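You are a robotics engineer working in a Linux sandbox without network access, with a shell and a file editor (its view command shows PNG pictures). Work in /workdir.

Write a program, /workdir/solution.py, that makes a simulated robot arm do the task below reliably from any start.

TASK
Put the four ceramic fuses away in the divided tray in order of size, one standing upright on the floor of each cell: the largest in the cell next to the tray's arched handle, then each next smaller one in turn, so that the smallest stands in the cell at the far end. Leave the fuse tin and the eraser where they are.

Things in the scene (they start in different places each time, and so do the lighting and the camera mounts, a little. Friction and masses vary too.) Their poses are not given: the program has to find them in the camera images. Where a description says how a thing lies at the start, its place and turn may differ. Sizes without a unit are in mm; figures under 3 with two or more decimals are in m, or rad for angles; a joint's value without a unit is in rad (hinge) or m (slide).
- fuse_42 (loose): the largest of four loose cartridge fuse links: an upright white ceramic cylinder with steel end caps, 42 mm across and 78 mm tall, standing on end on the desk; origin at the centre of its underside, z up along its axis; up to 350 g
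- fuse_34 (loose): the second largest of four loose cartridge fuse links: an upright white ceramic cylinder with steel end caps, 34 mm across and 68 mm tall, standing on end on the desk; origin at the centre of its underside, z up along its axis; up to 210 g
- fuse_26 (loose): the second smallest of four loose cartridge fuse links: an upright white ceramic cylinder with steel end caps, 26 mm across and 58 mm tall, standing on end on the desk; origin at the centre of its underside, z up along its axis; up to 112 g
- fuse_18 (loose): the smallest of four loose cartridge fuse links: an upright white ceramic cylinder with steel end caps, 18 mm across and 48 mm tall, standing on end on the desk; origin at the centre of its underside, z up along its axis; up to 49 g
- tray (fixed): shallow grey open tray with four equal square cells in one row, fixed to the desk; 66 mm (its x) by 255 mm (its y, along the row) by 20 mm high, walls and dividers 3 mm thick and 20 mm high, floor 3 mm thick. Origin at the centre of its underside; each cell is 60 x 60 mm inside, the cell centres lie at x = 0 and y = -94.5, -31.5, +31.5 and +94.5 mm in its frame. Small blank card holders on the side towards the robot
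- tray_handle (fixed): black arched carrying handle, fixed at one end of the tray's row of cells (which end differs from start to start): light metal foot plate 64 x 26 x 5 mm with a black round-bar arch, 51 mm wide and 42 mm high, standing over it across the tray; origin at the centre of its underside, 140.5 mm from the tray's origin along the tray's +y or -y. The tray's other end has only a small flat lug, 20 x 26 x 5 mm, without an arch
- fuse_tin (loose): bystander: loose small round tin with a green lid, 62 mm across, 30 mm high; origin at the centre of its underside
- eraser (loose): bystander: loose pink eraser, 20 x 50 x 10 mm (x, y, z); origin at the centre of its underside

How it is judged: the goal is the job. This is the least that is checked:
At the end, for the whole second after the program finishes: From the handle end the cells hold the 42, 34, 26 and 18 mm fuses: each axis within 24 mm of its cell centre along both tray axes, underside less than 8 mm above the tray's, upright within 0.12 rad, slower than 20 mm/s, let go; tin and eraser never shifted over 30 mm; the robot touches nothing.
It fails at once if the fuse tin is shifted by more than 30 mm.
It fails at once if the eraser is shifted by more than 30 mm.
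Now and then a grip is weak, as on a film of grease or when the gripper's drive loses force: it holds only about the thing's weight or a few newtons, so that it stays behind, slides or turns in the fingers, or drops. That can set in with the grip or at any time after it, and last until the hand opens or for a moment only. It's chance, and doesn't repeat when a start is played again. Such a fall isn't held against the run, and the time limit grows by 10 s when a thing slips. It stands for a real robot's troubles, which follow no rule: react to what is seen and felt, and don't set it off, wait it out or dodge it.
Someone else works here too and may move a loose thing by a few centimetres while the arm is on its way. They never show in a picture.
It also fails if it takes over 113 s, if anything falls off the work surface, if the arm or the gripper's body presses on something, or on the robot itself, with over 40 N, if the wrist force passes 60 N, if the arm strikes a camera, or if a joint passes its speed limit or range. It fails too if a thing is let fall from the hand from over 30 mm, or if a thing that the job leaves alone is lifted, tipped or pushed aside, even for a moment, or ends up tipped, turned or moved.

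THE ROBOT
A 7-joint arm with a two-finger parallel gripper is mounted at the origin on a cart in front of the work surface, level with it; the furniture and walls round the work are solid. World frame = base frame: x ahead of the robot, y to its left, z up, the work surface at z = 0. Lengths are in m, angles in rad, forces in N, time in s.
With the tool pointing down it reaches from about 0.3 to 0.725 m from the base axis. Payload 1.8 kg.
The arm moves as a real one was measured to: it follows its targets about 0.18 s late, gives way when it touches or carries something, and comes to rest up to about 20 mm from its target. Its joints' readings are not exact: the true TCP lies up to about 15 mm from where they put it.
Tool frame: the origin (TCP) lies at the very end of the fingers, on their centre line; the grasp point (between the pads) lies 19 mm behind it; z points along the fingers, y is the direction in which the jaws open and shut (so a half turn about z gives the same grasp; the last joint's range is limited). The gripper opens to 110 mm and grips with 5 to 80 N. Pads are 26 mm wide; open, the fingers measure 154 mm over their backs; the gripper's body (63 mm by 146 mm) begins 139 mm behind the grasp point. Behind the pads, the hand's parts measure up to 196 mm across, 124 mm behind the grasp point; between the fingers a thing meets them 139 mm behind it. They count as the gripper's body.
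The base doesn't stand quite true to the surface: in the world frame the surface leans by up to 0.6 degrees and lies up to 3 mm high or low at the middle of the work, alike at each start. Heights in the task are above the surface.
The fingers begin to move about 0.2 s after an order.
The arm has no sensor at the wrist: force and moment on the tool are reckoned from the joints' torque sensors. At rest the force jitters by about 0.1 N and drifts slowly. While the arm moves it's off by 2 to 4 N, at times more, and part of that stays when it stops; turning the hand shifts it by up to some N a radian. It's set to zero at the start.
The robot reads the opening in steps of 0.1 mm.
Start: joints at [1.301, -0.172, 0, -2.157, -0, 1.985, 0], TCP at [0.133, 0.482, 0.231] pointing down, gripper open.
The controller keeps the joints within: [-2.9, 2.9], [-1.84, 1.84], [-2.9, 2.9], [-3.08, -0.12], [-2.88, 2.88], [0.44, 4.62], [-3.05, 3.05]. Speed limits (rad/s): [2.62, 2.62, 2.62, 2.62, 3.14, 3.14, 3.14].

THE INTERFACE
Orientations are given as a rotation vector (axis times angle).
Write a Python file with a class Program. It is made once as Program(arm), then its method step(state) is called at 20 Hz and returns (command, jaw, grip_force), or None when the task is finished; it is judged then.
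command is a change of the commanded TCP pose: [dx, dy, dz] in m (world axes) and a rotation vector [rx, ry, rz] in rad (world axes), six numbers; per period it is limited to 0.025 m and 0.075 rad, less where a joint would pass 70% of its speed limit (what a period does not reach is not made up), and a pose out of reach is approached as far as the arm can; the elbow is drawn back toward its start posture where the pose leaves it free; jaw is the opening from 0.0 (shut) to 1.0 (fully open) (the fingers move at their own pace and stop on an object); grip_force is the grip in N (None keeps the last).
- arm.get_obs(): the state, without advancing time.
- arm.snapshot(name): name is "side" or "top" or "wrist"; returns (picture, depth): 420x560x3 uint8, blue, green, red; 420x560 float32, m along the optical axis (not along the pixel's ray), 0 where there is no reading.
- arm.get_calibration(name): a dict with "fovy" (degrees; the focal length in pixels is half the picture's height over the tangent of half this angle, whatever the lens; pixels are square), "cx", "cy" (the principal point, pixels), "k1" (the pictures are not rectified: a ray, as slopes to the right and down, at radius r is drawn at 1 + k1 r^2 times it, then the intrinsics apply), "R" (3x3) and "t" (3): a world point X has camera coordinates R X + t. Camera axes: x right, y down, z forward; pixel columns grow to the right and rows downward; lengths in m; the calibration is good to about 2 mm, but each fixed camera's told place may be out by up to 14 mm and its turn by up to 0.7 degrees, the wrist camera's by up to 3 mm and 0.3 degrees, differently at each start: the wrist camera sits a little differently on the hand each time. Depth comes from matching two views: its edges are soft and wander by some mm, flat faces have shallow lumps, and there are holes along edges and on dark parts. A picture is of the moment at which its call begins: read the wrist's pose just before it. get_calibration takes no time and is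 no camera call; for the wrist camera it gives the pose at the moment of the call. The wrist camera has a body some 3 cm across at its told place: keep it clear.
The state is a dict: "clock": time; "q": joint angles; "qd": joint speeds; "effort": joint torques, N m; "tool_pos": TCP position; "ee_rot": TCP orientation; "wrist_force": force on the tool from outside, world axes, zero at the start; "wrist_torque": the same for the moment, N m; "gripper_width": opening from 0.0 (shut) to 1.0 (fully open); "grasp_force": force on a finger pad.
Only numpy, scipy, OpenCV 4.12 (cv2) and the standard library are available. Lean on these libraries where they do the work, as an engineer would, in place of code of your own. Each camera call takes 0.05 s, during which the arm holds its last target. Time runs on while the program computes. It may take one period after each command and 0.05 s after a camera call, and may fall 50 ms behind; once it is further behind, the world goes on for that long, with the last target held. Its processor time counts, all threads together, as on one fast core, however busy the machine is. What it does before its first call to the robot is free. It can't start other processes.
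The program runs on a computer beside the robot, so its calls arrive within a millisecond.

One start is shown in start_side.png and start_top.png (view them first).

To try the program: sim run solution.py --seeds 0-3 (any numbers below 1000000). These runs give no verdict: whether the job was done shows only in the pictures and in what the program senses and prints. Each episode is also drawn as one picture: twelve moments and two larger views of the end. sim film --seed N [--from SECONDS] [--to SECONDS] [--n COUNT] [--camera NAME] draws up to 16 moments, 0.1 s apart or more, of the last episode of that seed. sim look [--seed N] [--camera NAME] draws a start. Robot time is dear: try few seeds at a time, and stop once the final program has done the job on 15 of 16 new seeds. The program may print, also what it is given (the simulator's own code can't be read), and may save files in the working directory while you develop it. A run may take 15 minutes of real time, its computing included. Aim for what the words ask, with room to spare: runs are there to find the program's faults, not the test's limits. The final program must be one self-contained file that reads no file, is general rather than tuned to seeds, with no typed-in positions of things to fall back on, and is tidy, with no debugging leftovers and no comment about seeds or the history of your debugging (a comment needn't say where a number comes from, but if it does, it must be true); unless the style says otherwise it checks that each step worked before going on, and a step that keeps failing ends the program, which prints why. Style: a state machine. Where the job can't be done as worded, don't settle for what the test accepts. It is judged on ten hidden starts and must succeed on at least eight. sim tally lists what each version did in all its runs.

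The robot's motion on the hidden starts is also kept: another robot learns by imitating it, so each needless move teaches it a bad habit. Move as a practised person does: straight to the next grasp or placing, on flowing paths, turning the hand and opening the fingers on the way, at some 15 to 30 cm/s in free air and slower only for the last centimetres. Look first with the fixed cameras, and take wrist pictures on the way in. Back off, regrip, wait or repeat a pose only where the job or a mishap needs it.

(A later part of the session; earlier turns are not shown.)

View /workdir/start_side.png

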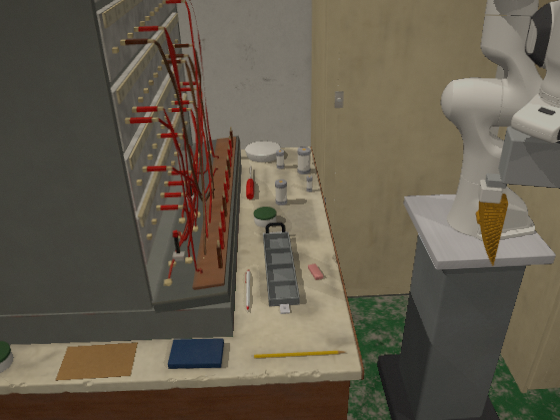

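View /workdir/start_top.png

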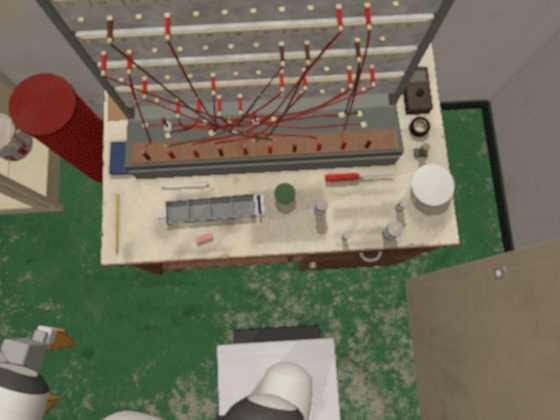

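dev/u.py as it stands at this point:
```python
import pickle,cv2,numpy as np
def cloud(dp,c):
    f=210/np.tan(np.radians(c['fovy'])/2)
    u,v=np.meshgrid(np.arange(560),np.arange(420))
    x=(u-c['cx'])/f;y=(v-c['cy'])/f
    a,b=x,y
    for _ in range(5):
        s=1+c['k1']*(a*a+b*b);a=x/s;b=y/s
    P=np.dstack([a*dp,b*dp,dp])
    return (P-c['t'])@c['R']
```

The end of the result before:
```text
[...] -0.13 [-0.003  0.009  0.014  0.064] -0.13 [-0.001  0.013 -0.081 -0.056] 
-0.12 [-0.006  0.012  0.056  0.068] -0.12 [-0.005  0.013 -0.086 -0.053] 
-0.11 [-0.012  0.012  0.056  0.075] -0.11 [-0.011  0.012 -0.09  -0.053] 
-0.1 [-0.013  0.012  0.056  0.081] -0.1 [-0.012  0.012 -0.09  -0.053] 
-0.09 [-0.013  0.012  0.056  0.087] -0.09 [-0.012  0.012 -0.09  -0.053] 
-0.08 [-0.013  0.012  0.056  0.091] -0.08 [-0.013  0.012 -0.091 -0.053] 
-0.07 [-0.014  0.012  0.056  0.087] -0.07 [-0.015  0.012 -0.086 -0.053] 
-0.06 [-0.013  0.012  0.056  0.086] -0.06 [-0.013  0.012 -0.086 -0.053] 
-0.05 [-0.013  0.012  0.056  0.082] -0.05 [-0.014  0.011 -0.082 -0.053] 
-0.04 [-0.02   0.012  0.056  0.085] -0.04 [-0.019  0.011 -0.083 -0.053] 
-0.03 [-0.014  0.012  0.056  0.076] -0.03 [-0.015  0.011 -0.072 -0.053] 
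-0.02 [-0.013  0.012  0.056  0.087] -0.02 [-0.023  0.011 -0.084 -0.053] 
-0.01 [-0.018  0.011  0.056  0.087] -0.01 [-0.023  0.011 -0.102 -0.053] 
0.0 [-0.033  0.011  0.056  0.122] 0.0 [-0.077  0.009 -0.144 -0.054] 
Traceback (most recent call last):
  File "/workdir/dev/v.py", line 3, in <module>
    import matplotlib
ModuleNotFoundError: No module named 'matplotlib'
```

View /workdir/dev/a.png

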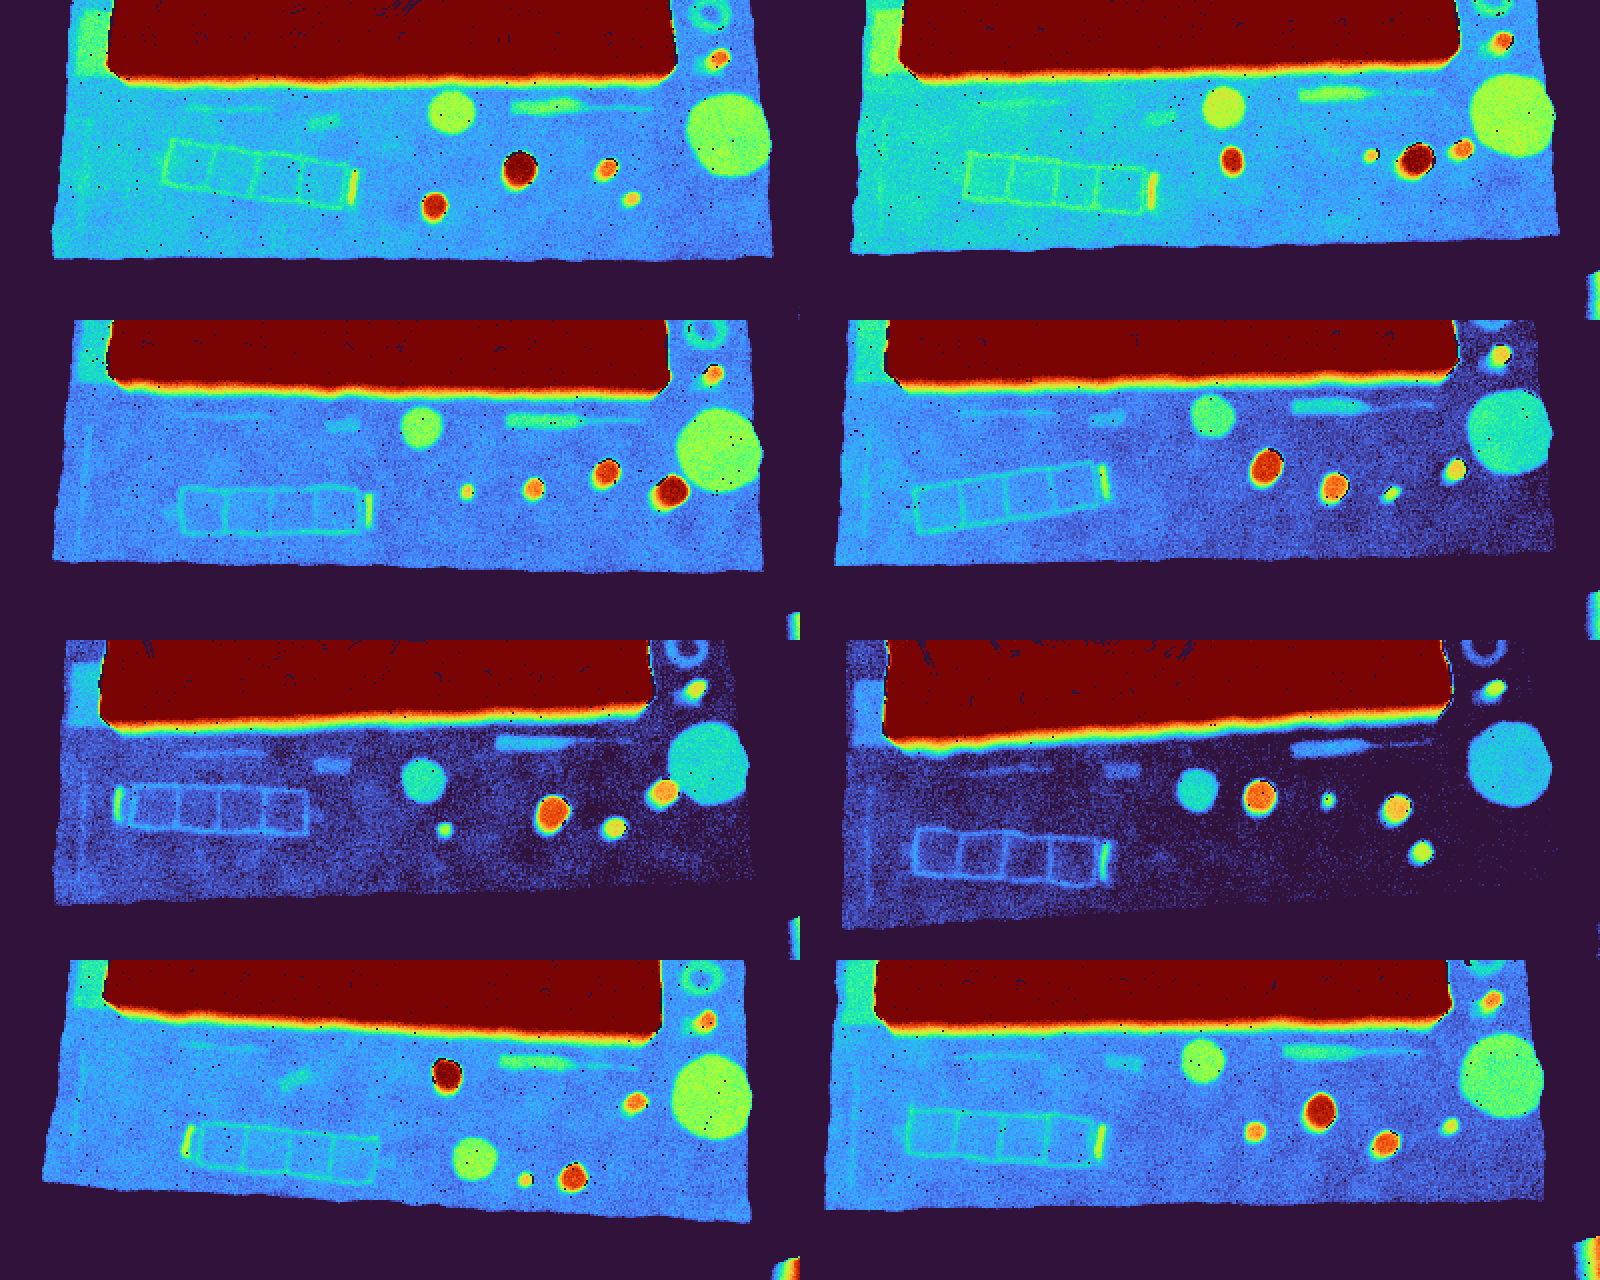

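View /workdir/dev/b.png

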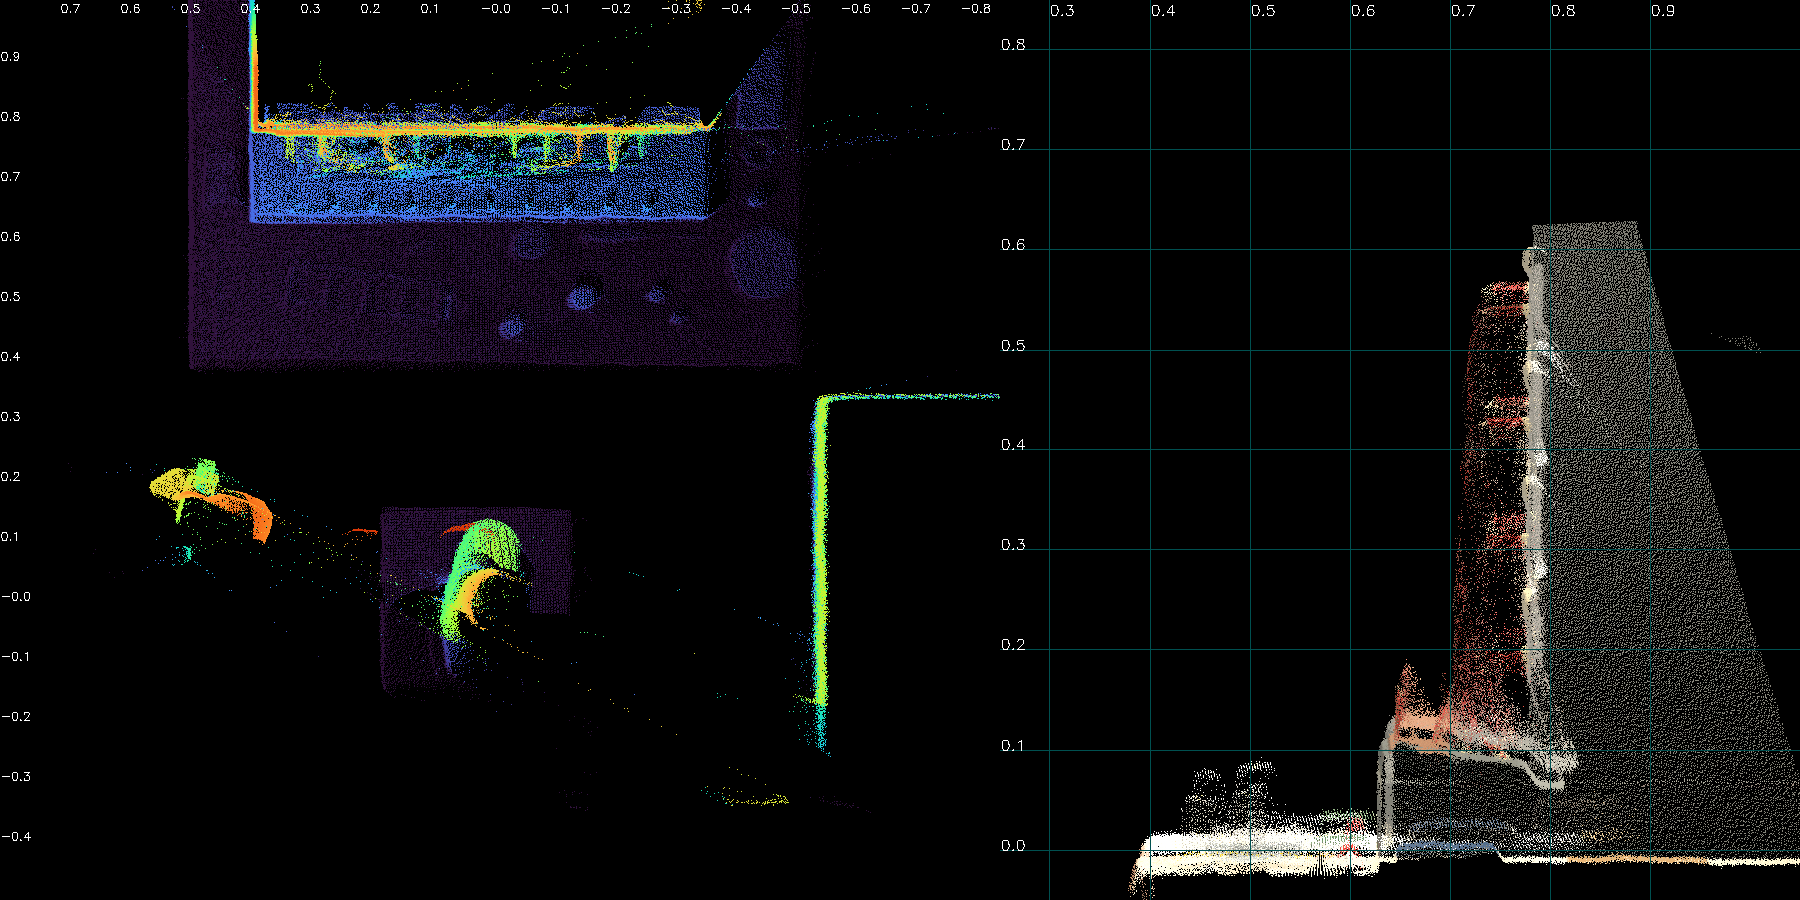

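```bash
cd /workdir; cat > dev/ex.py <<'E'
import numpy as np, pickle
from scipy.spatial.transform import Rotation as Ro
def down(y): return Ro.from_euler('z',y)*Ro.from_euler('x',np.pi)
class Program:
    def __init__(s, arm):
        s.arm=arm; st=arm.get_obs(); s.p=st['tool_pos'].copy(); s.R=Ro.from_rotvec(st['ee_rot'])
        s.W=[(0,s.p.copy()),(2.2,[.48,.2,.16]),(3.2,[.48,.2,.16]),(5.2,[.49,-.2,.16]),(6.2,[.49,-.2,.16]),(6.9,[.49,-.2,.10]),(8,[.49,-.2,.10]),(8.3,[.495,-.195,.10]),(9,[.495,-.195,.10]),(11,[.49,.2,.10]),(11.6,[.49,.2,.06]),(12.6,[.49,.2,.06])]
        s.log=[];s.pics=[];s.k=0
    def step(s, st):
        t=st['clock']; s.k+=1
        if t>s.W[-1][0]:
            pickle.dump((s.log,s.pics),open('/workdir/dev/ex.pkl','wb')); return None
        s.log.append((st,s.p.copy(),s.R.as_rotvec()))
        if s.k%10==0:
            c=s.arm.get_calibration('wrist'); s.pics.append((st,c)+tuple(s.arm.snapshot('wrist')))
        for (t0,a),(t1,b) in zip(s.W,s.W[1:]):
            if t0<=t<=t1:
                u=(t-t0)/(t1-t0);u=u*u*(3-2*u);p=np.array(a)+(np.array(b)-a)*u
        d=p-s.p; d*=min(1,.025/max(1e-9,np.linalg.norm(d))); s.p+=d
        r=(down(np.pi/2)*s.R.inv()).as_rotvec(); r*=min(1,.015/max(1e-9,np.linalg.norm(r))); s.R=Ro.from_rotvec(r)*s.R
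        return np.r_[d,r],(1.0 if t<3 else .6 if t<8 else .2),40
E
sim run dev/ex.py --seeds 0; cat > dev/v.py <<'E'
import sys;sys.path.insert(0,'dev')
from u import *
from scipy.spatial.transform import Rotation as Ro
np.set_printoptions(precision=1,suppress=True,linewidth=200)
log,pics=pickle.load(open('dev/ex.pkl','rb'))
for st,p,r in log[::2]:
    print('%.2f'%st['clock'],p*1e3,(st['tool_pos']-p)*1e3,np.degrees((Ro.from_rotvec(st['ee_rot'])*Ro.from_rotvec(r).inv()).as_rotvec()),st['wrist_force'],'%.1f'%(st['gripper_width']*110))
T=[]
for i in [3,5,8,10,14,22]:
    st,c,im,dp=pics[i];P=cloud(dp,c);z=np.where(dp>0,P[...,2],-1)
    T.append(np.vstack([im,cv2.applyColorMap(np.uint8(np.clip((z+.015)/.1*255,0,255)),cv2.COLORMAP_TURBO)]))
cv2.imwrite('dev/a.png',np.vstack([np.hstack(T[:3]),np.hstack(T[3:])]))
E
python3 dev/v.py
```

View /workdir/dev/a.png

```text
seed 0: ran (13.95 s)
  peaks (forces smoothed over 0.04 s; joint_speed as a share of its limit): {'wrist_N': 1.8, 'joint_speed': 0.26}
seed 0 drawn, picture: /workdir/pics/film_9_0.png
1 run
0.00 [133.1 481.3 228.9] [0. 0. 0.] [0. 0. 0.] [0. 0. 0.] 110.0
0.10 [133.6 480.9 228.8] [-0.5  0.4  0.1] [-0.   0.  -1.7] [ 0.  -0.1  0. ] 110.0
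0.20 [137.7 477.6 228. ] [-4.6  3.8  0.9] [-0.1  0.  -3.2] [-0.7 -0.1 -0.3] 110.0
0.30 [145.5 471.3 226.4] [-12.    9.7   2.2] [-0.1  0.  -3.9] [-1.9 -1.7  0.3] 110.0
0.40 [156.6 462.2 224.2] [-20.1  16.5   3. ] [-0.3  0.2 -4.1] [-2.  -0.7  0.9] 110.0
0.55 [170.7 450.8 221.4] [-22.2  19.4   1. ] [-0.8  0.6 -3.3] [-2.3  0.3 -1.1] 110.0
0.65 [196.4 430.  216.3] [-36.9  32.7   3. ] [-1.   0.8 -3.9] [-2.1  1.7  0.5] 110.0
0.75 [216.1 414.  212.4] [-40.   37.2   3.4] [-1.   0.9 -4.1] [-2.3  2.9 -1.4] 110.0
0.85 [237.4 396.8 208.2] [-39.4  38.3   3.9] [-1.1  0.9 -4.2] [-0.9  1.   0.5] 110.0
0.95 [259.8 378.6 203.7] [-38.6  38.2   4.7] [-1.   1.  -4.4] [-1.9  0.2 -0.4] 110.0
1.10 [283.  359.8 199.1] [-27.7  28.5   3.5] [-0.8  1.  -2.2] [-1.2 -0.  -1.3] 110.0
1.20 [318.4 331.1 192.1] [-45.2  41.1   7. ] [-0.7  1.2 -1.8] [-1.7  2.3 -1. ] 110.0
1.30 [341.8 312.1 187.4] [-47.7  42.7   7.5] [-0.6  1.  -1.3] [-4.4  2.   0.7] 110.0
1.40 [364.7 293.5 182.9] [-45.2  39.4   7.7] [-0.3  1.  -1.2] [-2.   3.8 -2.6] 110.0
1.50 [386.5 275.8 178.6] [-42.7  34.1   8.7] [ 0.   1.  -1.3] [-1.9  2.  -1.2] 110.0
1.65 [407.  259.2 174.5] [-31.7  20.4   7.1] [ 0.6  1.  -1.3] [ 1.9  1.1 -2.1] 110.0
1.75 [434.4 237.  169.1] [-44.7  27.2   7.7] [ 0.7  0.9 -1.3] [-2.   2.1 -2.7] 110.0
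1.85 [449.8 224.5 166. ] [-43.9  24.8   6.1] [ 0.6  0.7 -1. ] [-2.2  0.8 -0.8] 110.0
1.95 [462.4 214.3 163.5] [-37.6  18.1   4.5] [ 0.3  0.4 -0.9] [-1.1  2.5 -1.6] 110.0
2.05 [471.9 206.6 161.6] [-30.2  10.6   2.9] [-0.   0.3 -0.8] [-1.1  0.9 -1.9] 110.0
2.20 [477.9 201.7 160.4] [-18.3   0.7   0.1] [-0.3  0.3 -0.9] [-2.2  1.7 -1.5] 110.0
2.30 [480. 200. 160.] [-13.8  -2.3  -1.2] [-0.4  0.3 -0.9] [-4.4  2.4 -1. ] 110.0
2.40 [480. 200. 160.] [-9.9 -4.4 -2.3] [-0.5  0.4 -0.9] [-3.5  1.3 -2.5] 110.0
2.50 [480. 200. 160.] [-8.1 -5.1 -2.7] [-0.5  0.4 -0.8] [-3.2  0.8 -2.4] 110.0
2.60 [480. 200. 160.] [-7.8 -4.7 -2.5] [-0.5  0.4 -0.8] [-2.8  0.8 -2.1] 110.0
2.75 [480. 200. 160.] [-8.  -3.8 -2.2] [-0.5  0.3 -0.8] [-2.8  0.3 -2.2] 110.0
2.85 [480. 200. 160.] [-8.  -3.6 -2.1] [-0.5  0.3 -0.8] [-2.7  0.1 -2.2] 110.0
2.95 [480. 200. 160.] [-7.9 -3.6 -1.9] [-0.5  0.3 -0.8] [-2.3  0.3 -2.1] 110.0
3.05 [480. 200. 160.] [-7.9 -3.7 -1.8] [-0.5  0.3 -0.8] [-1.8  0.5 -2.4] 110.0
3.15 [480. 200. 160.] [-7.8 -3.8 -1.7] [-0.5  0.3 -0.8] [-1.7  0.2 -2.7] 110.0
3.30 [480. 200. 160.] [-7.7 -3.8 -1.6] [-0.5  0.2 -0.8] [-1.7  0.3 -2.4] 84.1
3.40 [480.2 193.6 160. ] [-7.9  2.5 -1.6] [-0.5  0.2 -0.8] [-2.   0.5 -2.2] 68.3
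3.50 [480.4 182.8 160. ] [-7.5 11.9 -1.5] [-0.6  0.2 -0.8] [-3.1  2.3 -1.5] 66.3
3.60 [480.8 167.5 160. ] [-5.9 22.2 -1.5] [-0.6  0.2 -0.7] [-3.5  2.2 -2.5] 66.1
3.70 [481.3 148.4 160. ] [-2.6 31.5 -1.5] [-0.6  0.2 -0.8] [-2.8  2.6 -1.7] 66.0
3.85 [481.9 125.9 160. ] [ 2.3 30.3 -3.5] [-0.6  0.5 -0.9] [-2.9 -0.2  0.1] 66.0
3.95 [482.8  87.3 160. ] [ 3.1 52.  -4.8] [-0.6  0.8 -1. ] [-3.5  2.9 -0.7] 66.0
4.05 [483.5  59.2 160. ] [ 3.3 58.  -5.7] [-0.4  1.  -1. ] [-2.7  4.6 -1.6] 66.0
4.15 [484.3  29.9 160. ] [ 3.8 57.7 -5.6] [-0.1  1.2 -1.1] [-1.7  3.6 -0.6] 66.0
4.25 [485.   0. 160.] [ 3.8 55.4 -4.8] [ 0.   1.1 -1.2] [ 0.4  0.4 -0. ] 66.0
4.40 [485.7 -29.9 160. ] [ 2.9 38.8 -3.5] [ 0.3  1.  -1.4] [-2.8 -0.7 -2.2] 66.0
4.50 [486.8 -73.4 160. ] [ 1.2 58.  -3. ] [ 0.5  1.  -1.5] [-1.8  0.6  0.5] 66.0
4.60 [ 487.5 -100.7  160. ] [-1.1 60.1 -3.5] [ 0.6  1.  -1.2] [-1.9  2.4  0. ] 66.0
4.70 [ 488.1 -125.9  160. ] [-5.1 55.1 -3.9] [ 0.8  0.9 -1.1] [-1.9  1.9  0.4] 66.0
4.80 [ 488.7 -148.4  160. ] [-9.1 47.8 -3. ] [ 1.   0.7 -1.1] [-3.3  1.1 -1.5] 66.0
4.95 [ 489.2 -167.5  160. ] [-12.   28.5  -0.6] [ 0.8  0.3 -1. ] [-2.6  0.2 -2.2] 66.0
5.05 [ 489.7 -188.8  160. ] [-12.6  32.2   0. ] [ 0.4  0.3 -1. ] [-2.   0.9 -0.3] 66.0
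5.15 [ 489.9 -197.1  160. ] [-11.7  26.1   0. ] [ 0.3  0.2 -0.8] [-3.7  0.3 -0.2] 66.0
5.25 [ 490. -200.  160.] [-10.5  15.3  -0.6] [ 0.2  0.2 -0.8] [-2.9 -0.7 -0.4] 66.0
5.35 [ 490. -200.  160.] [-9.9  5.2 -1.6] [ 0.   0.3 -0.9] [-2.4  1.1 -1.1] 66.0
5.50 [ 490. -200.  160.] [-9.1  0.4 -2.7] [-0.1  0.4 -0.9] [-2.3  0.4 -0.9] 66.0
5.60 [ 490. -200.  160.] [-8.3  1.6 -2.9] [-0.1  0.4 -0.8] [-2.8  0.6 -0.7] 66.0
5.70 [ 490. -200.  160.] [-7.6  3.  -2.8] [-0.1  0.4 -0.6] [-2.5 -0.3 -1.4] 66.0
5.80 [ 490. -200.  160.] [-7.3  3.6 -2.6] [-0.2  0.4 -0.6] [-2.4 -0.1 -1.2] 66.0
5.90 [ 490. -200.  160.] [-7.3  3.4 -2.5] [-0.2  0.4 -0.6] [-2.2 -0.3 -1. ] 66.0
6.05 [ 490. -200.  160.] [-7.5  2.9 -2.3] [-0.2  0.4 -0.7] [-2.2  0.1 -1.2] 66.0
6.15 [ 490. -200.  160.] [-7.5  2.8 -2.2] [-0.2  0.4 -0.7] [-1.8  0.4 -1.7] 66.0
6.25 [ 490. -200.  160.] [-7.5  2.8 -2.1] [-0.2  0.4 -0.7] [-1.9  0.3 -1.7] 66.0
6.35 [ 490.  -200.   156.7] [-7.5  2.8  1.2] [-0.2  0.4 -0.7] [-1.7  0.5 -1.6] 66.0
6.45 [ 490.  -200.   148.1] [-7.6  2.9  9.4] [-0.2  0.4 -0.8] [-1.8  0.6 -1. ] 66.0
6.60 [ 490.  -200.   136.4] [-7.8  3.1 16.5] [-0.1  0.7 -0.8] [-2.2  0.3  0.4] 66.0
6.70 [ 490.  -200.   117.5] [-6.7  2.4 29.2] [-0.1  0.8 -0.8] [-1.6  2.4  0.4] 66.0
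6.80 [ 490.  -200.   107.1] [-4.6  1.9 28.4] [-0.1  0.7 -0.8] [-4.2  1.6 -0. ] 66.0
6.90 [ 490.  -200.   100.9] [-4.4  1.6 19.9] [-0.2  0.8 -0.7] [-2.5  1.3  2.2] 66.0
7.00 [ 490. -200.  100.] [-5.2  1.5  7.4] [-0.2  1.1 -0.7] [-3.4  0.9 -2. ] 66.0
7.15 [ 490. -200.  100.] [-6.2  1.2 -2.8] [-0.3  1.5 -0.7] [-3.1  1.2 -0.1] 66.0
7.25 [ 490. -200.  100.] [-6.1  1.1 -3.5] [-0.2  1.5 -0.7] [-2.2  1.7  0.2] 66.0
7.35 [ 490. -200.  100.] [-5.8  1.  -3.5] [-0.2  1.5 -0.7] [-2.2  1.6 -0.2] 66.0
7.45 [ 490. -200.  100.] [-5.8  1.  -3.5] [-0.2  1.5 -0.8] [-2.   1.1 -0.1] 66.0
7.55 [ 490. -200.  100.] [-5.8  1.  -3.6] [-0.2  1.5 -0.8] [-1.9  1.5 -0.1] 66.0
7.70 [ 490. -200.  100.] [-5.7  1.2 -3.7] [-0.1  1.4 -0.8] [-1.5  1.7 -0.3] 66.0
7.80 [ 490. -200.  100.] [-5.7  1.3 -3.7] [-0.1  1.4 -0.8] [-1.3  1.9 -0.5] 66.0
7.90 [ 490. -200.  100.] [-5.6  1.5 -3.8] [-0.1  1.4 -0.8] [-1.2  1.8 -0.4] 66.0
8.00 [ 490. -200.  100.] [-5.5  1.6 -3.8] [-0.1  1.4 -0.8] [-1.3  1.7 -0.3] 66.0
8.10 [ 490.4 -199.6  100. ] [-5.9  1.3 -3.9] [-0.   1.4 -0.8] [-0.9  2.  -0.3] 66.0
8.25 [ 492.5 -197.5  100. ] [-7.8 -0.4 -4. ] [ 0.   1.4 -0.7] [-1.6  1.1  0.1] 57.0
8.35 [ 495. -195.  100.] [-9.8 -1.9 -4. ] [ 0.   1.4 -0.6] [-2.   0.2  0.5] 28.3
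8.45 [ 495. -195.  100.] [-8.7  0.1 -4. ] [ 0.   1.3 -0.4] [-2.4  0.8  0.6] 22.8
8.55 [ 495. -195.  100.] [-7.7  2.2 -4. ] [ 0.1  1.3 -0.1] [-1.9  1.2 -0.2] 22.1
8.65 [ 495. -195.  100.] [-7.4  3.1 -4. ] [ 0.1  1.3 -0. ] [-2.1  0.3 -0.3] 22.1
8.80 [ 495. -195.  100.] [-7.4  3.  -4.1] [ 0.1  1.3 -0.1] [-2.   0.4 -0.5] 22.0
8.90 [ 495. -195.  100.] [-7.5  2.6 -4.1] [ 0.1  1.3 -0.1] [-2.2  0.7 -0.5] 22.0
9.00 [ 495. -195.  100.] [-7.6  2.5 -4.1] [ 0.1  1.3 -0.1] [-2.3  0.5 -0.3] 22.0
9.10 [ 495.  -194.3  100. ] [-7.5  1.9 -4.1] [ 0.2  1.3 -0.1] [-2.5  0.4 -0.4] 22.0
9.20 [ 494.9 -188.7  100. ] [-7.4 -3.5 -4.1] [ 0.2  1.2 -0.1] [-2.5 -0.  -0. ] 22.0
9.35 [ 494.8 -178.   100. ] [ -6.  -10.9  -4.2] [0.2 1.2 0.2] [-1.1  0.1 -0.3] 22.0
9.45 [ 494.5 -153.9  100. ] [ -3.9 -30.2  -4.3] [0.2 1.2 0.7] [-3.4 -1.4 -0.9] 22.0
9.55 [ 494.2 -133.3  100. ] [ -1.4 -40.1  -4.8] [0.3 1.3 0.8] [-2.7 -2.  -1. ] 22.0
9.65 [ 493.9 -109.7  100. ] [  0.6 -45.4  -5.5] [0.5 1.4 0.9] [-3.2 -3.3 -0.2] 22.0
9.75 [493.6 -83.7 100. ] [  2.3 -47.8  -5.9] [0.5 1.5 0.9] [-2.1 -2.3 -1.2] 22.0
9.90 [493.2 -56.  100. ] [  3.2 -35.4  -5.6] [0.5 1.5 1. ] [-2.6  0.1  1.2] 22.0
10.00 [492.7 -12.3 100. ] [  3.1 -55.3  -4.9] [0.5 1.5 1.2] [-3.6 -2.3 -1.4] 22.0
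10.10 [492.3  17.3 100. ] [  2.7 -58.9  -4.5] [0.4 1.4 1. ] [-1.3 -0.1  2.1] 22.0
10.20 [491.9  46.6 100. ] [  2.6 -55.6  -4.2] [0.3 1.4 1. ] [-3.4 -1.3 -2.3] 22.0
10.30 [491.6  75.  100. ] [  2.  -50.3  -4. ] [0.2 1.3 1.2] [-1.1  0.3  0.1] 22.0
10.45 [491.2 102.  100. ] [ -0.9 -31.8  -3.7] [0.  1.2 1.3] [-2.2  3.3 -1.5] 22.0
10.55 [490.8 138.3 100. ] [ -3.6 -46.   -3.6] [-0.   1.1  1.4] [-3.1  0.  -0.2] 22.0
10.65 [490.5 158.9 100. ] [ -6.4 -44.9  -2.9] [-0.   0.9  1.1] [-1.3 -1.6 -0.4] 22.0
10.75 [490.3 176.  100. ] [ -8.8 -37.5  -1.2] [0.  0.6 1. ] [-3.6  0.4 -0.5] 22.0
10.85 [490.1 188.9 100. ] [-10.1 -27.8   0.3] [0.2 0.4 1.1] [-3.   1.9  0.7] 22.0
11.00 [490.  197.1 100. ] [-10.5 -11.2   0.6] [0.4 0.2 1. ] [-1.7  1.6 -2.6] 22.0
11.10 [490.  200.   99.2] [-9.9 -5.6  0.6] [0.6 0.3 1. ] [-3.2 -0.6 -2.1] 22.0
11.20 [490.  200.   93.7] [-9.1 -1.5  5.1] [0.7 0.3 0.9] [-3.5 -0.2 -2.4] 22.0
11.30 [490. 200.  85.] [-9.3 -0.3 12. ] [0.7 0.5 0.9] [-4.4 -0.4 -1.5] 22.0
11.40 [490. 200.  75.] [-9.4  0.  17.9] [0.7 0.7 0.8] [-4.1  0.2 -0.6] 22.0
11.55 [490.  200.   66.3] [-7.4  1.2 15.8] [0.9 0.8 0.7] [-2.5  1.5 -0.5] 22.0
11.65 [490. 200.  60.] [-6.5  1.7 13.5] [0.9 1.  0.7] [-2.6  0.8  0.7] 22.0
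11.75 [490. 200.  60.] [-5.7  2.2  5.6] [0.9 1.1 0.7] [-1.5 -0.2 -0.4] 22.0
11.85 [490. 200.  60.] [-5.8  2.4  0.2] [0.9 1.3 0.7] [-1.   0.1 -1.5] 22.0
11.95 [490. 200.  60.] [-6.   2.4 -1.8] [0.9 1.3 0.7] [ 0.2  0.7 -1.3] 22.0
12.10 [490. 200.  60.] [-5.8  2.4 -1.9] [0.9 1.3 0.7] [-0.1  0.4 -1.1] 22.0
12.20 [490. 200.  60.] [-5.8  2.4 -1.9] [0.8 1.3 0.7] [-0.1  0.6 -1.1] 22.0
12.30 [490. 200.  60.] [-5.7  2.2 -2. ] [0.8 1.3 0.7] [-0.6  0.9 -1.1] 22.0
12.40 [490. 200.  60.] [-5.6  2.1 -2. ] [0.8 1.3 0.7] [-0.9  0.9 -0.8] 22.0
12.50 [490. 200.  60.] [-5.6  1.9 -2.1] [0.7 1.3 0.7] [-0.2  1.  -0.7] 22.0
```

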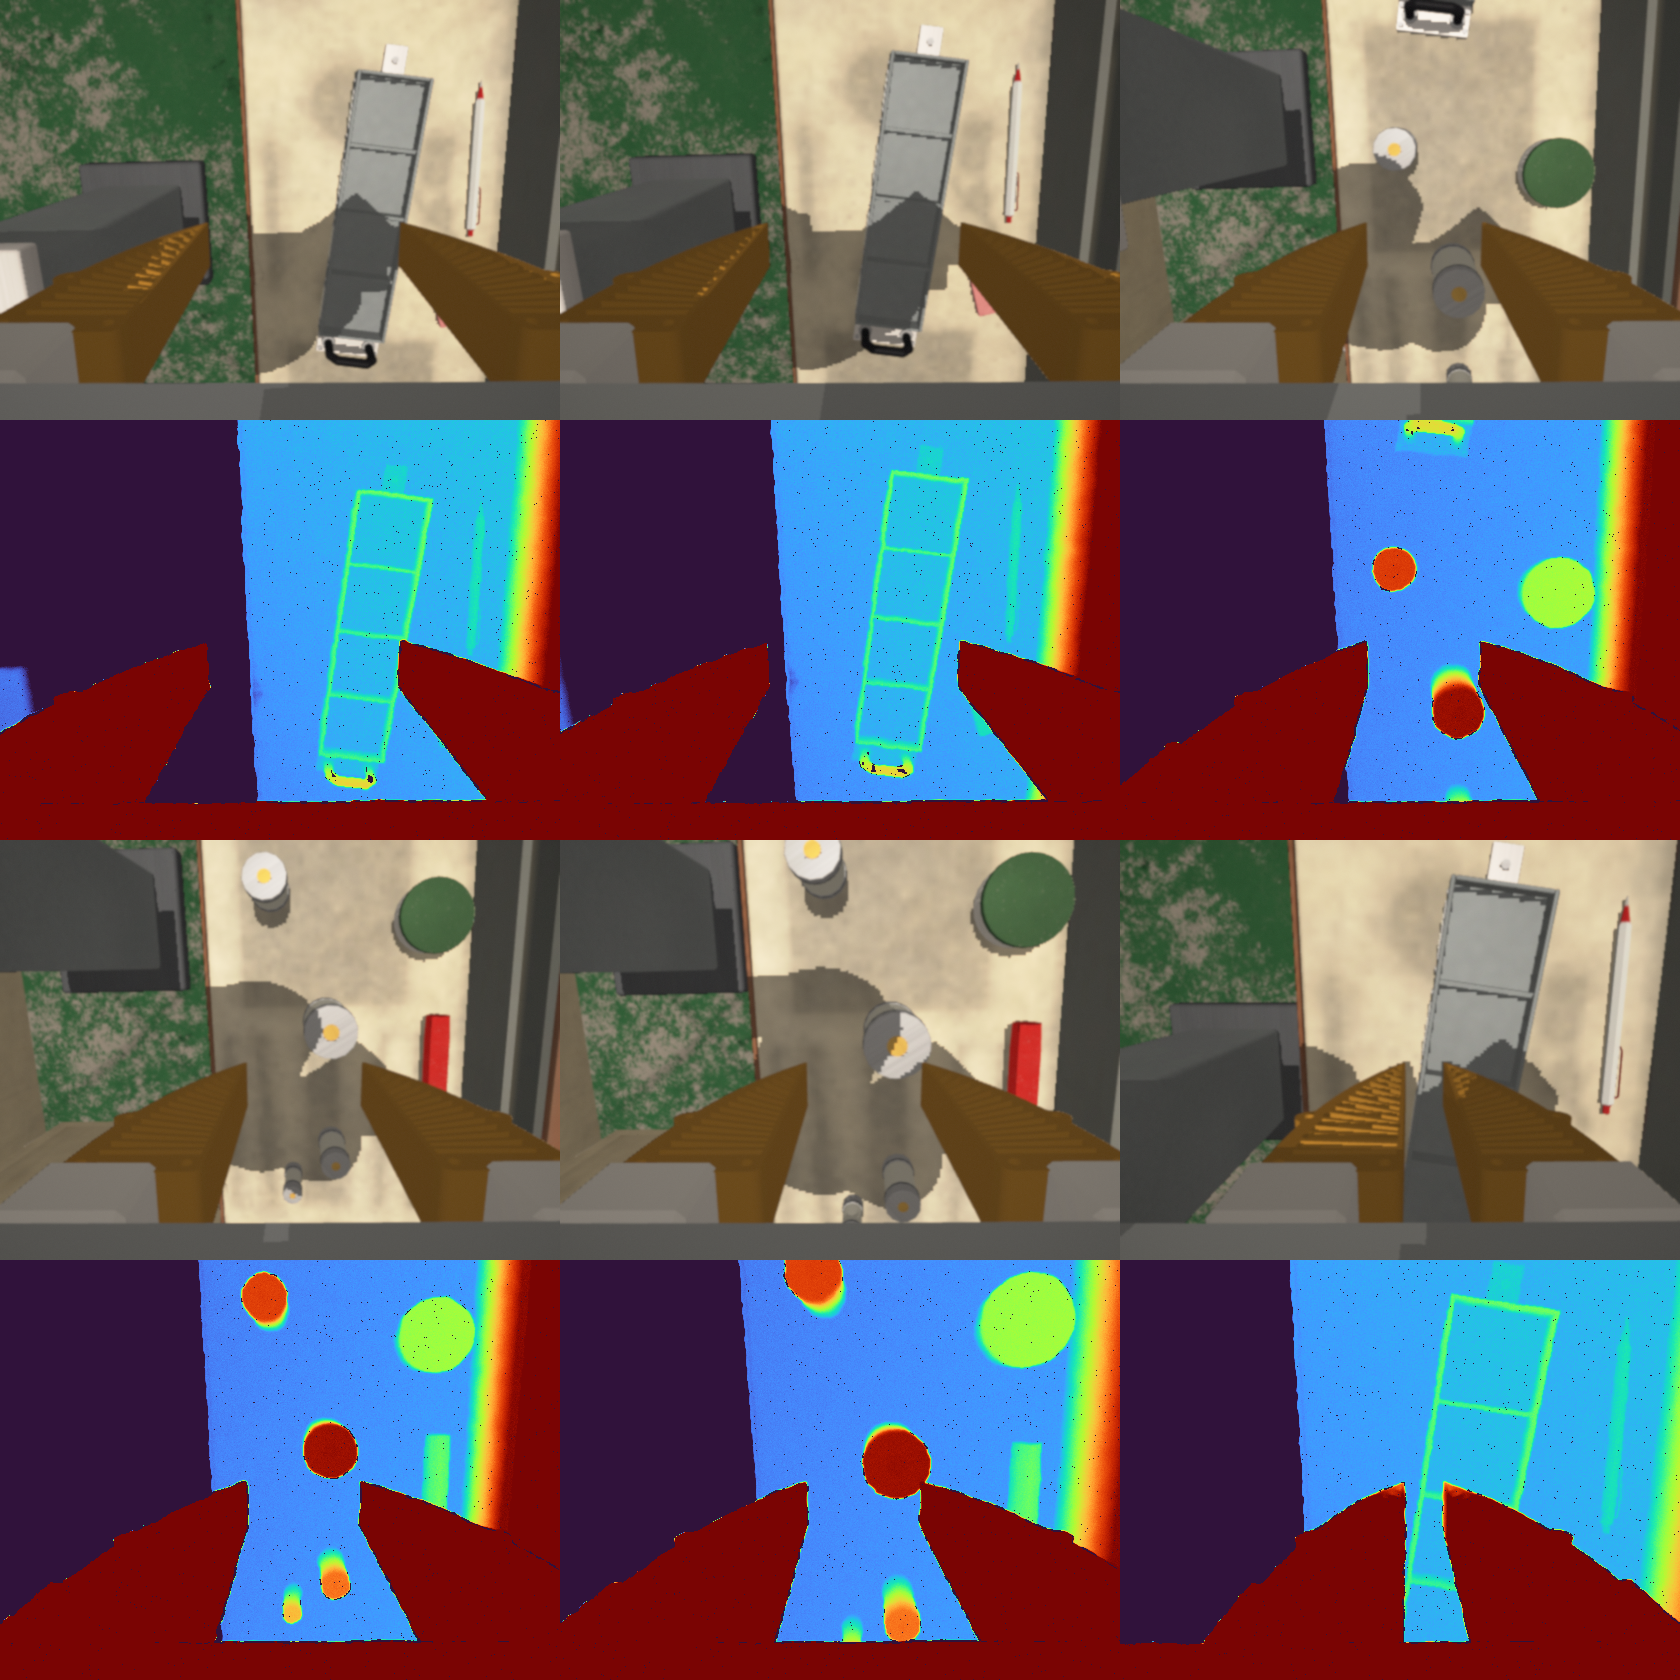

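```bash
cd /workdir; cat > dev/v.py <<'E'
import sys;sys.path.insert(0,'dev')
from u import *
from scipy.spatial.transform import Rotation as Ro
from scipy import ndimage as ni
np.set_printoptions(precision=1,suppress=True,linewidth=200)
log,pics=pickle.load(open('dev/ex.pkl','rb'))
for st,c,im,dp in pics:
    P=cloud(dp,c);m=(dp>0)&(abs(P[...,2])<.015)&(P[...,0]>.39)
    if m.sum()<1000: continue
    p=P[m];k=np.ones(len(p),bool)
    for _ in range(6):
        A=np.c_[p[:,:2]-st['tool_pos'][:2],np.ones(len(p))];w=np.linalg.lstsq(A[k],p[k,2],rcond=None)[0];r=p[:,2]-A@w;k=abs(r)<.002
    h=P[...,2]-(P[...,:2]-st['tool_pos'][:2])@w[:2]-w[2]
    print('%.2f'%st['clock'],st['tool_pos']*1e3,'plane',w*1e3,'%.2f'%(r[k].std()*1e3),end=' | ')
    L,n=ni.label((dp>0)&(h>.04)&(h<.085)&(P[...,0]<.6)&(dp>.23))
    for i in range(1,n+1):
        q=L==i
        if q.sum()<150: continue
        t=np.percentile(h[q],80);q&=h>t-.003
        pp=P[q];(x,y),r=cv2.minEnclosingCircle(np.float32(pp[:,:2]*1e3))
        if pp[:,1].mean()<0: print(np.r_[pp[:,:2].mean(0)*1e3,t*1e3,2*r],end=' ')
    print()
for i in (3,22):
  st,c,im,dp=pics[i];R=Ro.from_rotvec(st['ee_rot']).as_matrix()
  P=(cloud(dp,c)-st['tool_pos'])@R
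  m=cv2.erode(np.uint8((dp>0)&(dp<.25)),np.ones((3,3)))>0;p=P[m];print(st['gripper_width']*110)
  for z in np.arange(-.15,.01,.01):
    for sg in (1,-1):
        q=p[(abs(p[:,2]-z)<.002)&(p[:,1]*sg>0)]
        if len(q)>5: print(round(z,2),1e3*np.percentile(q[:,:2],[2,98],axis=0).T.ravel(),end=' ')
    print()
E
python3 dev/v.py
```

View /workdir/pics/film_9_0.png

```text
0.45 [139.5 476.7 225.9] plane [55.2 24.9 -5.1] 0.85 | 
1.00 [232.7 407.3 206.6] plane [16.6 23.5  6.2] 0.81 | 
1.55 [355.2 299.2 185.7] plane [19.  17.8  6.1] 0.81 | 
2.10 [448.7 211.2 163. ] plane [20.8 12.9  6. ] 0.81 | 
2.65 [472.2 195.7 157.6] plane [21.2 11.7  6.1] 0.80 | 
3.20 [472.3 196.2 158.4] plane [21.3 11.6  6.2] 0.80 | 
3.75 [480.7 173.  158.1] plane [21.4 10.5  6.1] 0.80 | 
4.30 [488.9  39.5 155.7] plane [21.4  5.7  4.6] 0.79 | [462.2 -60.6  68.4  34.3] 
4.85 [ 478.4 -114.4  157.8] plane [19.9 -0.9  3.1] 0.77 | [458.9 -64.6  68.6  32.6] [ 507.8 -178.4   78.4   42.3] 
5.40 [ 480.3 -197.7  157.9] plane [17.9 -4.   2.7] 0.77 | [457.5 -66.9  68.6  32.8] [ 505.7 -180.3   78.5   40.7] [ 513.1 -301.2   58.4   25.1] [ 475.1 -335.7   48.4   17.1] 
5.95 [ 482.6 -196.8  157.6] plane [18.2 -4.1  2.8] 0.76 | [457.6 -67.1  68.6  32.7] [ 505.9 -180.3   78.5   40.6] [ 513.4 -301.5   58.4   25.2] [ 475.4 -335.7   48.4   17. ] 
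6.50 [ 482.2 -196.9  156.6] plane [18.  -4.5  2.8] 0.76 | [457.5 -67.   68.6  33. ] [ 505.9 -180.4   78.5   40.4] [ 513.2 -301.4   58.3   26. ] [ 475.2 -336.2   48.5   17.1] 
7.05 [ 484.3 -198.6  102.5] plane [18.6 -4.7  2.9] 0.73 | [456.9 -69.8  68.7  32.4] [ 505.9 -179.8   78.5   41.5] [ 512.9 -300.9   58.4   26.6] 
7.60 [ 484.2 -198.9   96.4] plane [18.1 -4.8  2.8] 0.72 | [455.9 -74.6  68.3  32.4] [ 505.6 -179.8   78.5   41.8] [ 513.  -300.5   58.4   26.9] 
8.15 [ 484.5 -198.3   96.1] plane [18.1 -5.   2.8] 0.73 | [455.6 -74.2  68.3  32.7] [ 505.6 -179.8   78.5   40.9] [ 512.9 -300.6   58.4   27. ] 
8.70 [ 487.7 -191.8   96. ] plane [18.5 -4.9  2.9] 0.73 | [456.  -71.1  68.5  32.9] [ 505.1 -176.9   78.6   48.3] [ 511.  -297.8   58.6   44. ] 
9.25 [ 487.7 -191.7   95.8] plane [18.5 -4.9  2.9] 0.74 | [456.7 -70.7  68.5  33. ] [ 505.1 -176.6   78.6   40.8] [ 511.2 -297.3   58.6   45.9] 
9.80 [ 496.3 -118.5   94.1] plane [19.9 -2.5  3.5] 0.73 | [458.9 -64.5  68.6  33.4] [ 504.8 -178.8   78.5   61.9] 
10.35 [492.8  40.8  96.1] plane [21.9  4.   4.8] 0.77 | 
10.90 [479.6 170.8 100.7] plane [22.2  8.5  6.1] 0.79 | 
11.45 [481.1 200.4  90. ] plane [21.9  8.1  6.4] 0.79 | 
12.00 [484.  202.3  58.1] plane [22.   8.3  6.4] 0.78 | 
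12.55 [484.4 201.8  57.9] plane [21.9  8.2  6.5] 0.78 | 
109.96018099547511
-0.15 [14.  16.3  7.9 45.7] -0.15 [ 13.4  15.8 -65.3 -40.4] 
-0.14 [ 6.4  8.8 33.3 53. ] -0.14 [  7.2  13.6 -73.4 -63. ] 
-0.13 [-0.   1.8 43.5 58.6] -0.13 [  0.8  13.5 -79.9 -64.5] 
-0.12 [-5.4 11.9 56.1 67.6] -0.12 [ -5.4  12.5 -85.5 -52.7] 
-0.11 [-11.7  11.9  56.2  74.2] -0.11 [-11.2  11.6 -89.7 -52.8] 
-0.1 [-12.4  12.   56.   81.5] -0.1 [-11.6  11.7 -88.7 -52.9] 
-0.09 [-12.2  11.8  56.2  87.2] -0.09 [-10.8  11.6 -88.8 -52.8] 
-0.08 [-12.2  11.8  56.   91.1] -0.08 [-11.6  11.5 -89.  -52.8] 
-0.07 [-11.5  11.9  56.   85.8] -0.07 [-11.5  11.6 -83.2 -52.8] 
-0.06 [-12.6  11.9  56.2  83. ] -0.06 [-10.8  11.8 -79.3 -53. ] 
-0.05 [-11.6  11.8  56.   79.2] -0.05 [-11.5  11.5 -76.2 -53. ] 
-0.04 [-12.5  11.7  55.5  75.1] -0.04 [-11.6  11.4 -72.3 -53. ] 
-0.03 [-11.7  11.7  55.7  70.8] -0.03 [-11.2  11.3 -67.4 -53. ] 
-0.02 [-11.8  11.5  55.7  65.6] -0.02 [-10.9  11.1 -64.2 -53. ] 
-0.01 [-12.2  11.6  55.7  61. ] -0.01 [-11.4  11.4 -59.  -53.3] 

21.95022624434389
-0.15 [13.5 16.3  5.1 47.6] -0.15 [ 13.3  16.  -48.2  -6.5] 
-0.14 [ 9.1 13.8 24.4 52.4] -0.14 [  9.   13.7 -49.3 -20.9] 
-0.13 [ 2.  13.7 24.3 52.5] -0.13 [  1.2  13.6 -49.1 -19. ] 
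-0.12 [-4.2 13.  12.4 49.6] -0.12 [ -3.7  12.8 -46.3  -9.3] 
-0.11 [-8.8 12.  12.2 49.5] -0.11 [ 10.   11.9 -46.5  -9.8] 
-0.1 [-10.   11.9  12.1  48.3] -0.1 [  9.7  11.9 -44.8  -9.7] 
-0.09 [-9.2 11.9 12.1 48.6] -0.09 [  9.9  11.8 -45.6  -9.9] 
-0.08 [-9.1 11.8 12.1 49. ] -0.08 [  9.7  11.6 -44.8  -9.9] 
-0.07 [-9.2 11.7 12.  41.2] -0.07 [ 10.2  11.8 -38.9 -10. ] 
-0.06 [-8.5 11.9 11.9 40. ] -0.06 [  9.9  11.7 -36.6 -10.6] 
-0.05 [-8.7 11.7 11.8 36.9] -0.05 [  9.7  11.7 -33.1 -10.4] 
-0.04 [-8.3 11.9 11.8 32.4] -0.04 [  5.3  11.7 -29.2 -10.1] 
-0.03 [-7.7 11.5 11.9 29. ] -0.03 [  9.3  11.6 -26.  -10.7] 
-0.02 [-10.4  11.4  11.8  22.9] -0.02 [  9.1  11.6 -22.  -10.4] 
-0.01 [-9.2 11.3 11.9 18.9] -0.01 [  9.5  11.2 -15.4 -10.8] 
0.0 [-73.7 -17.   81.4 157.6]
```

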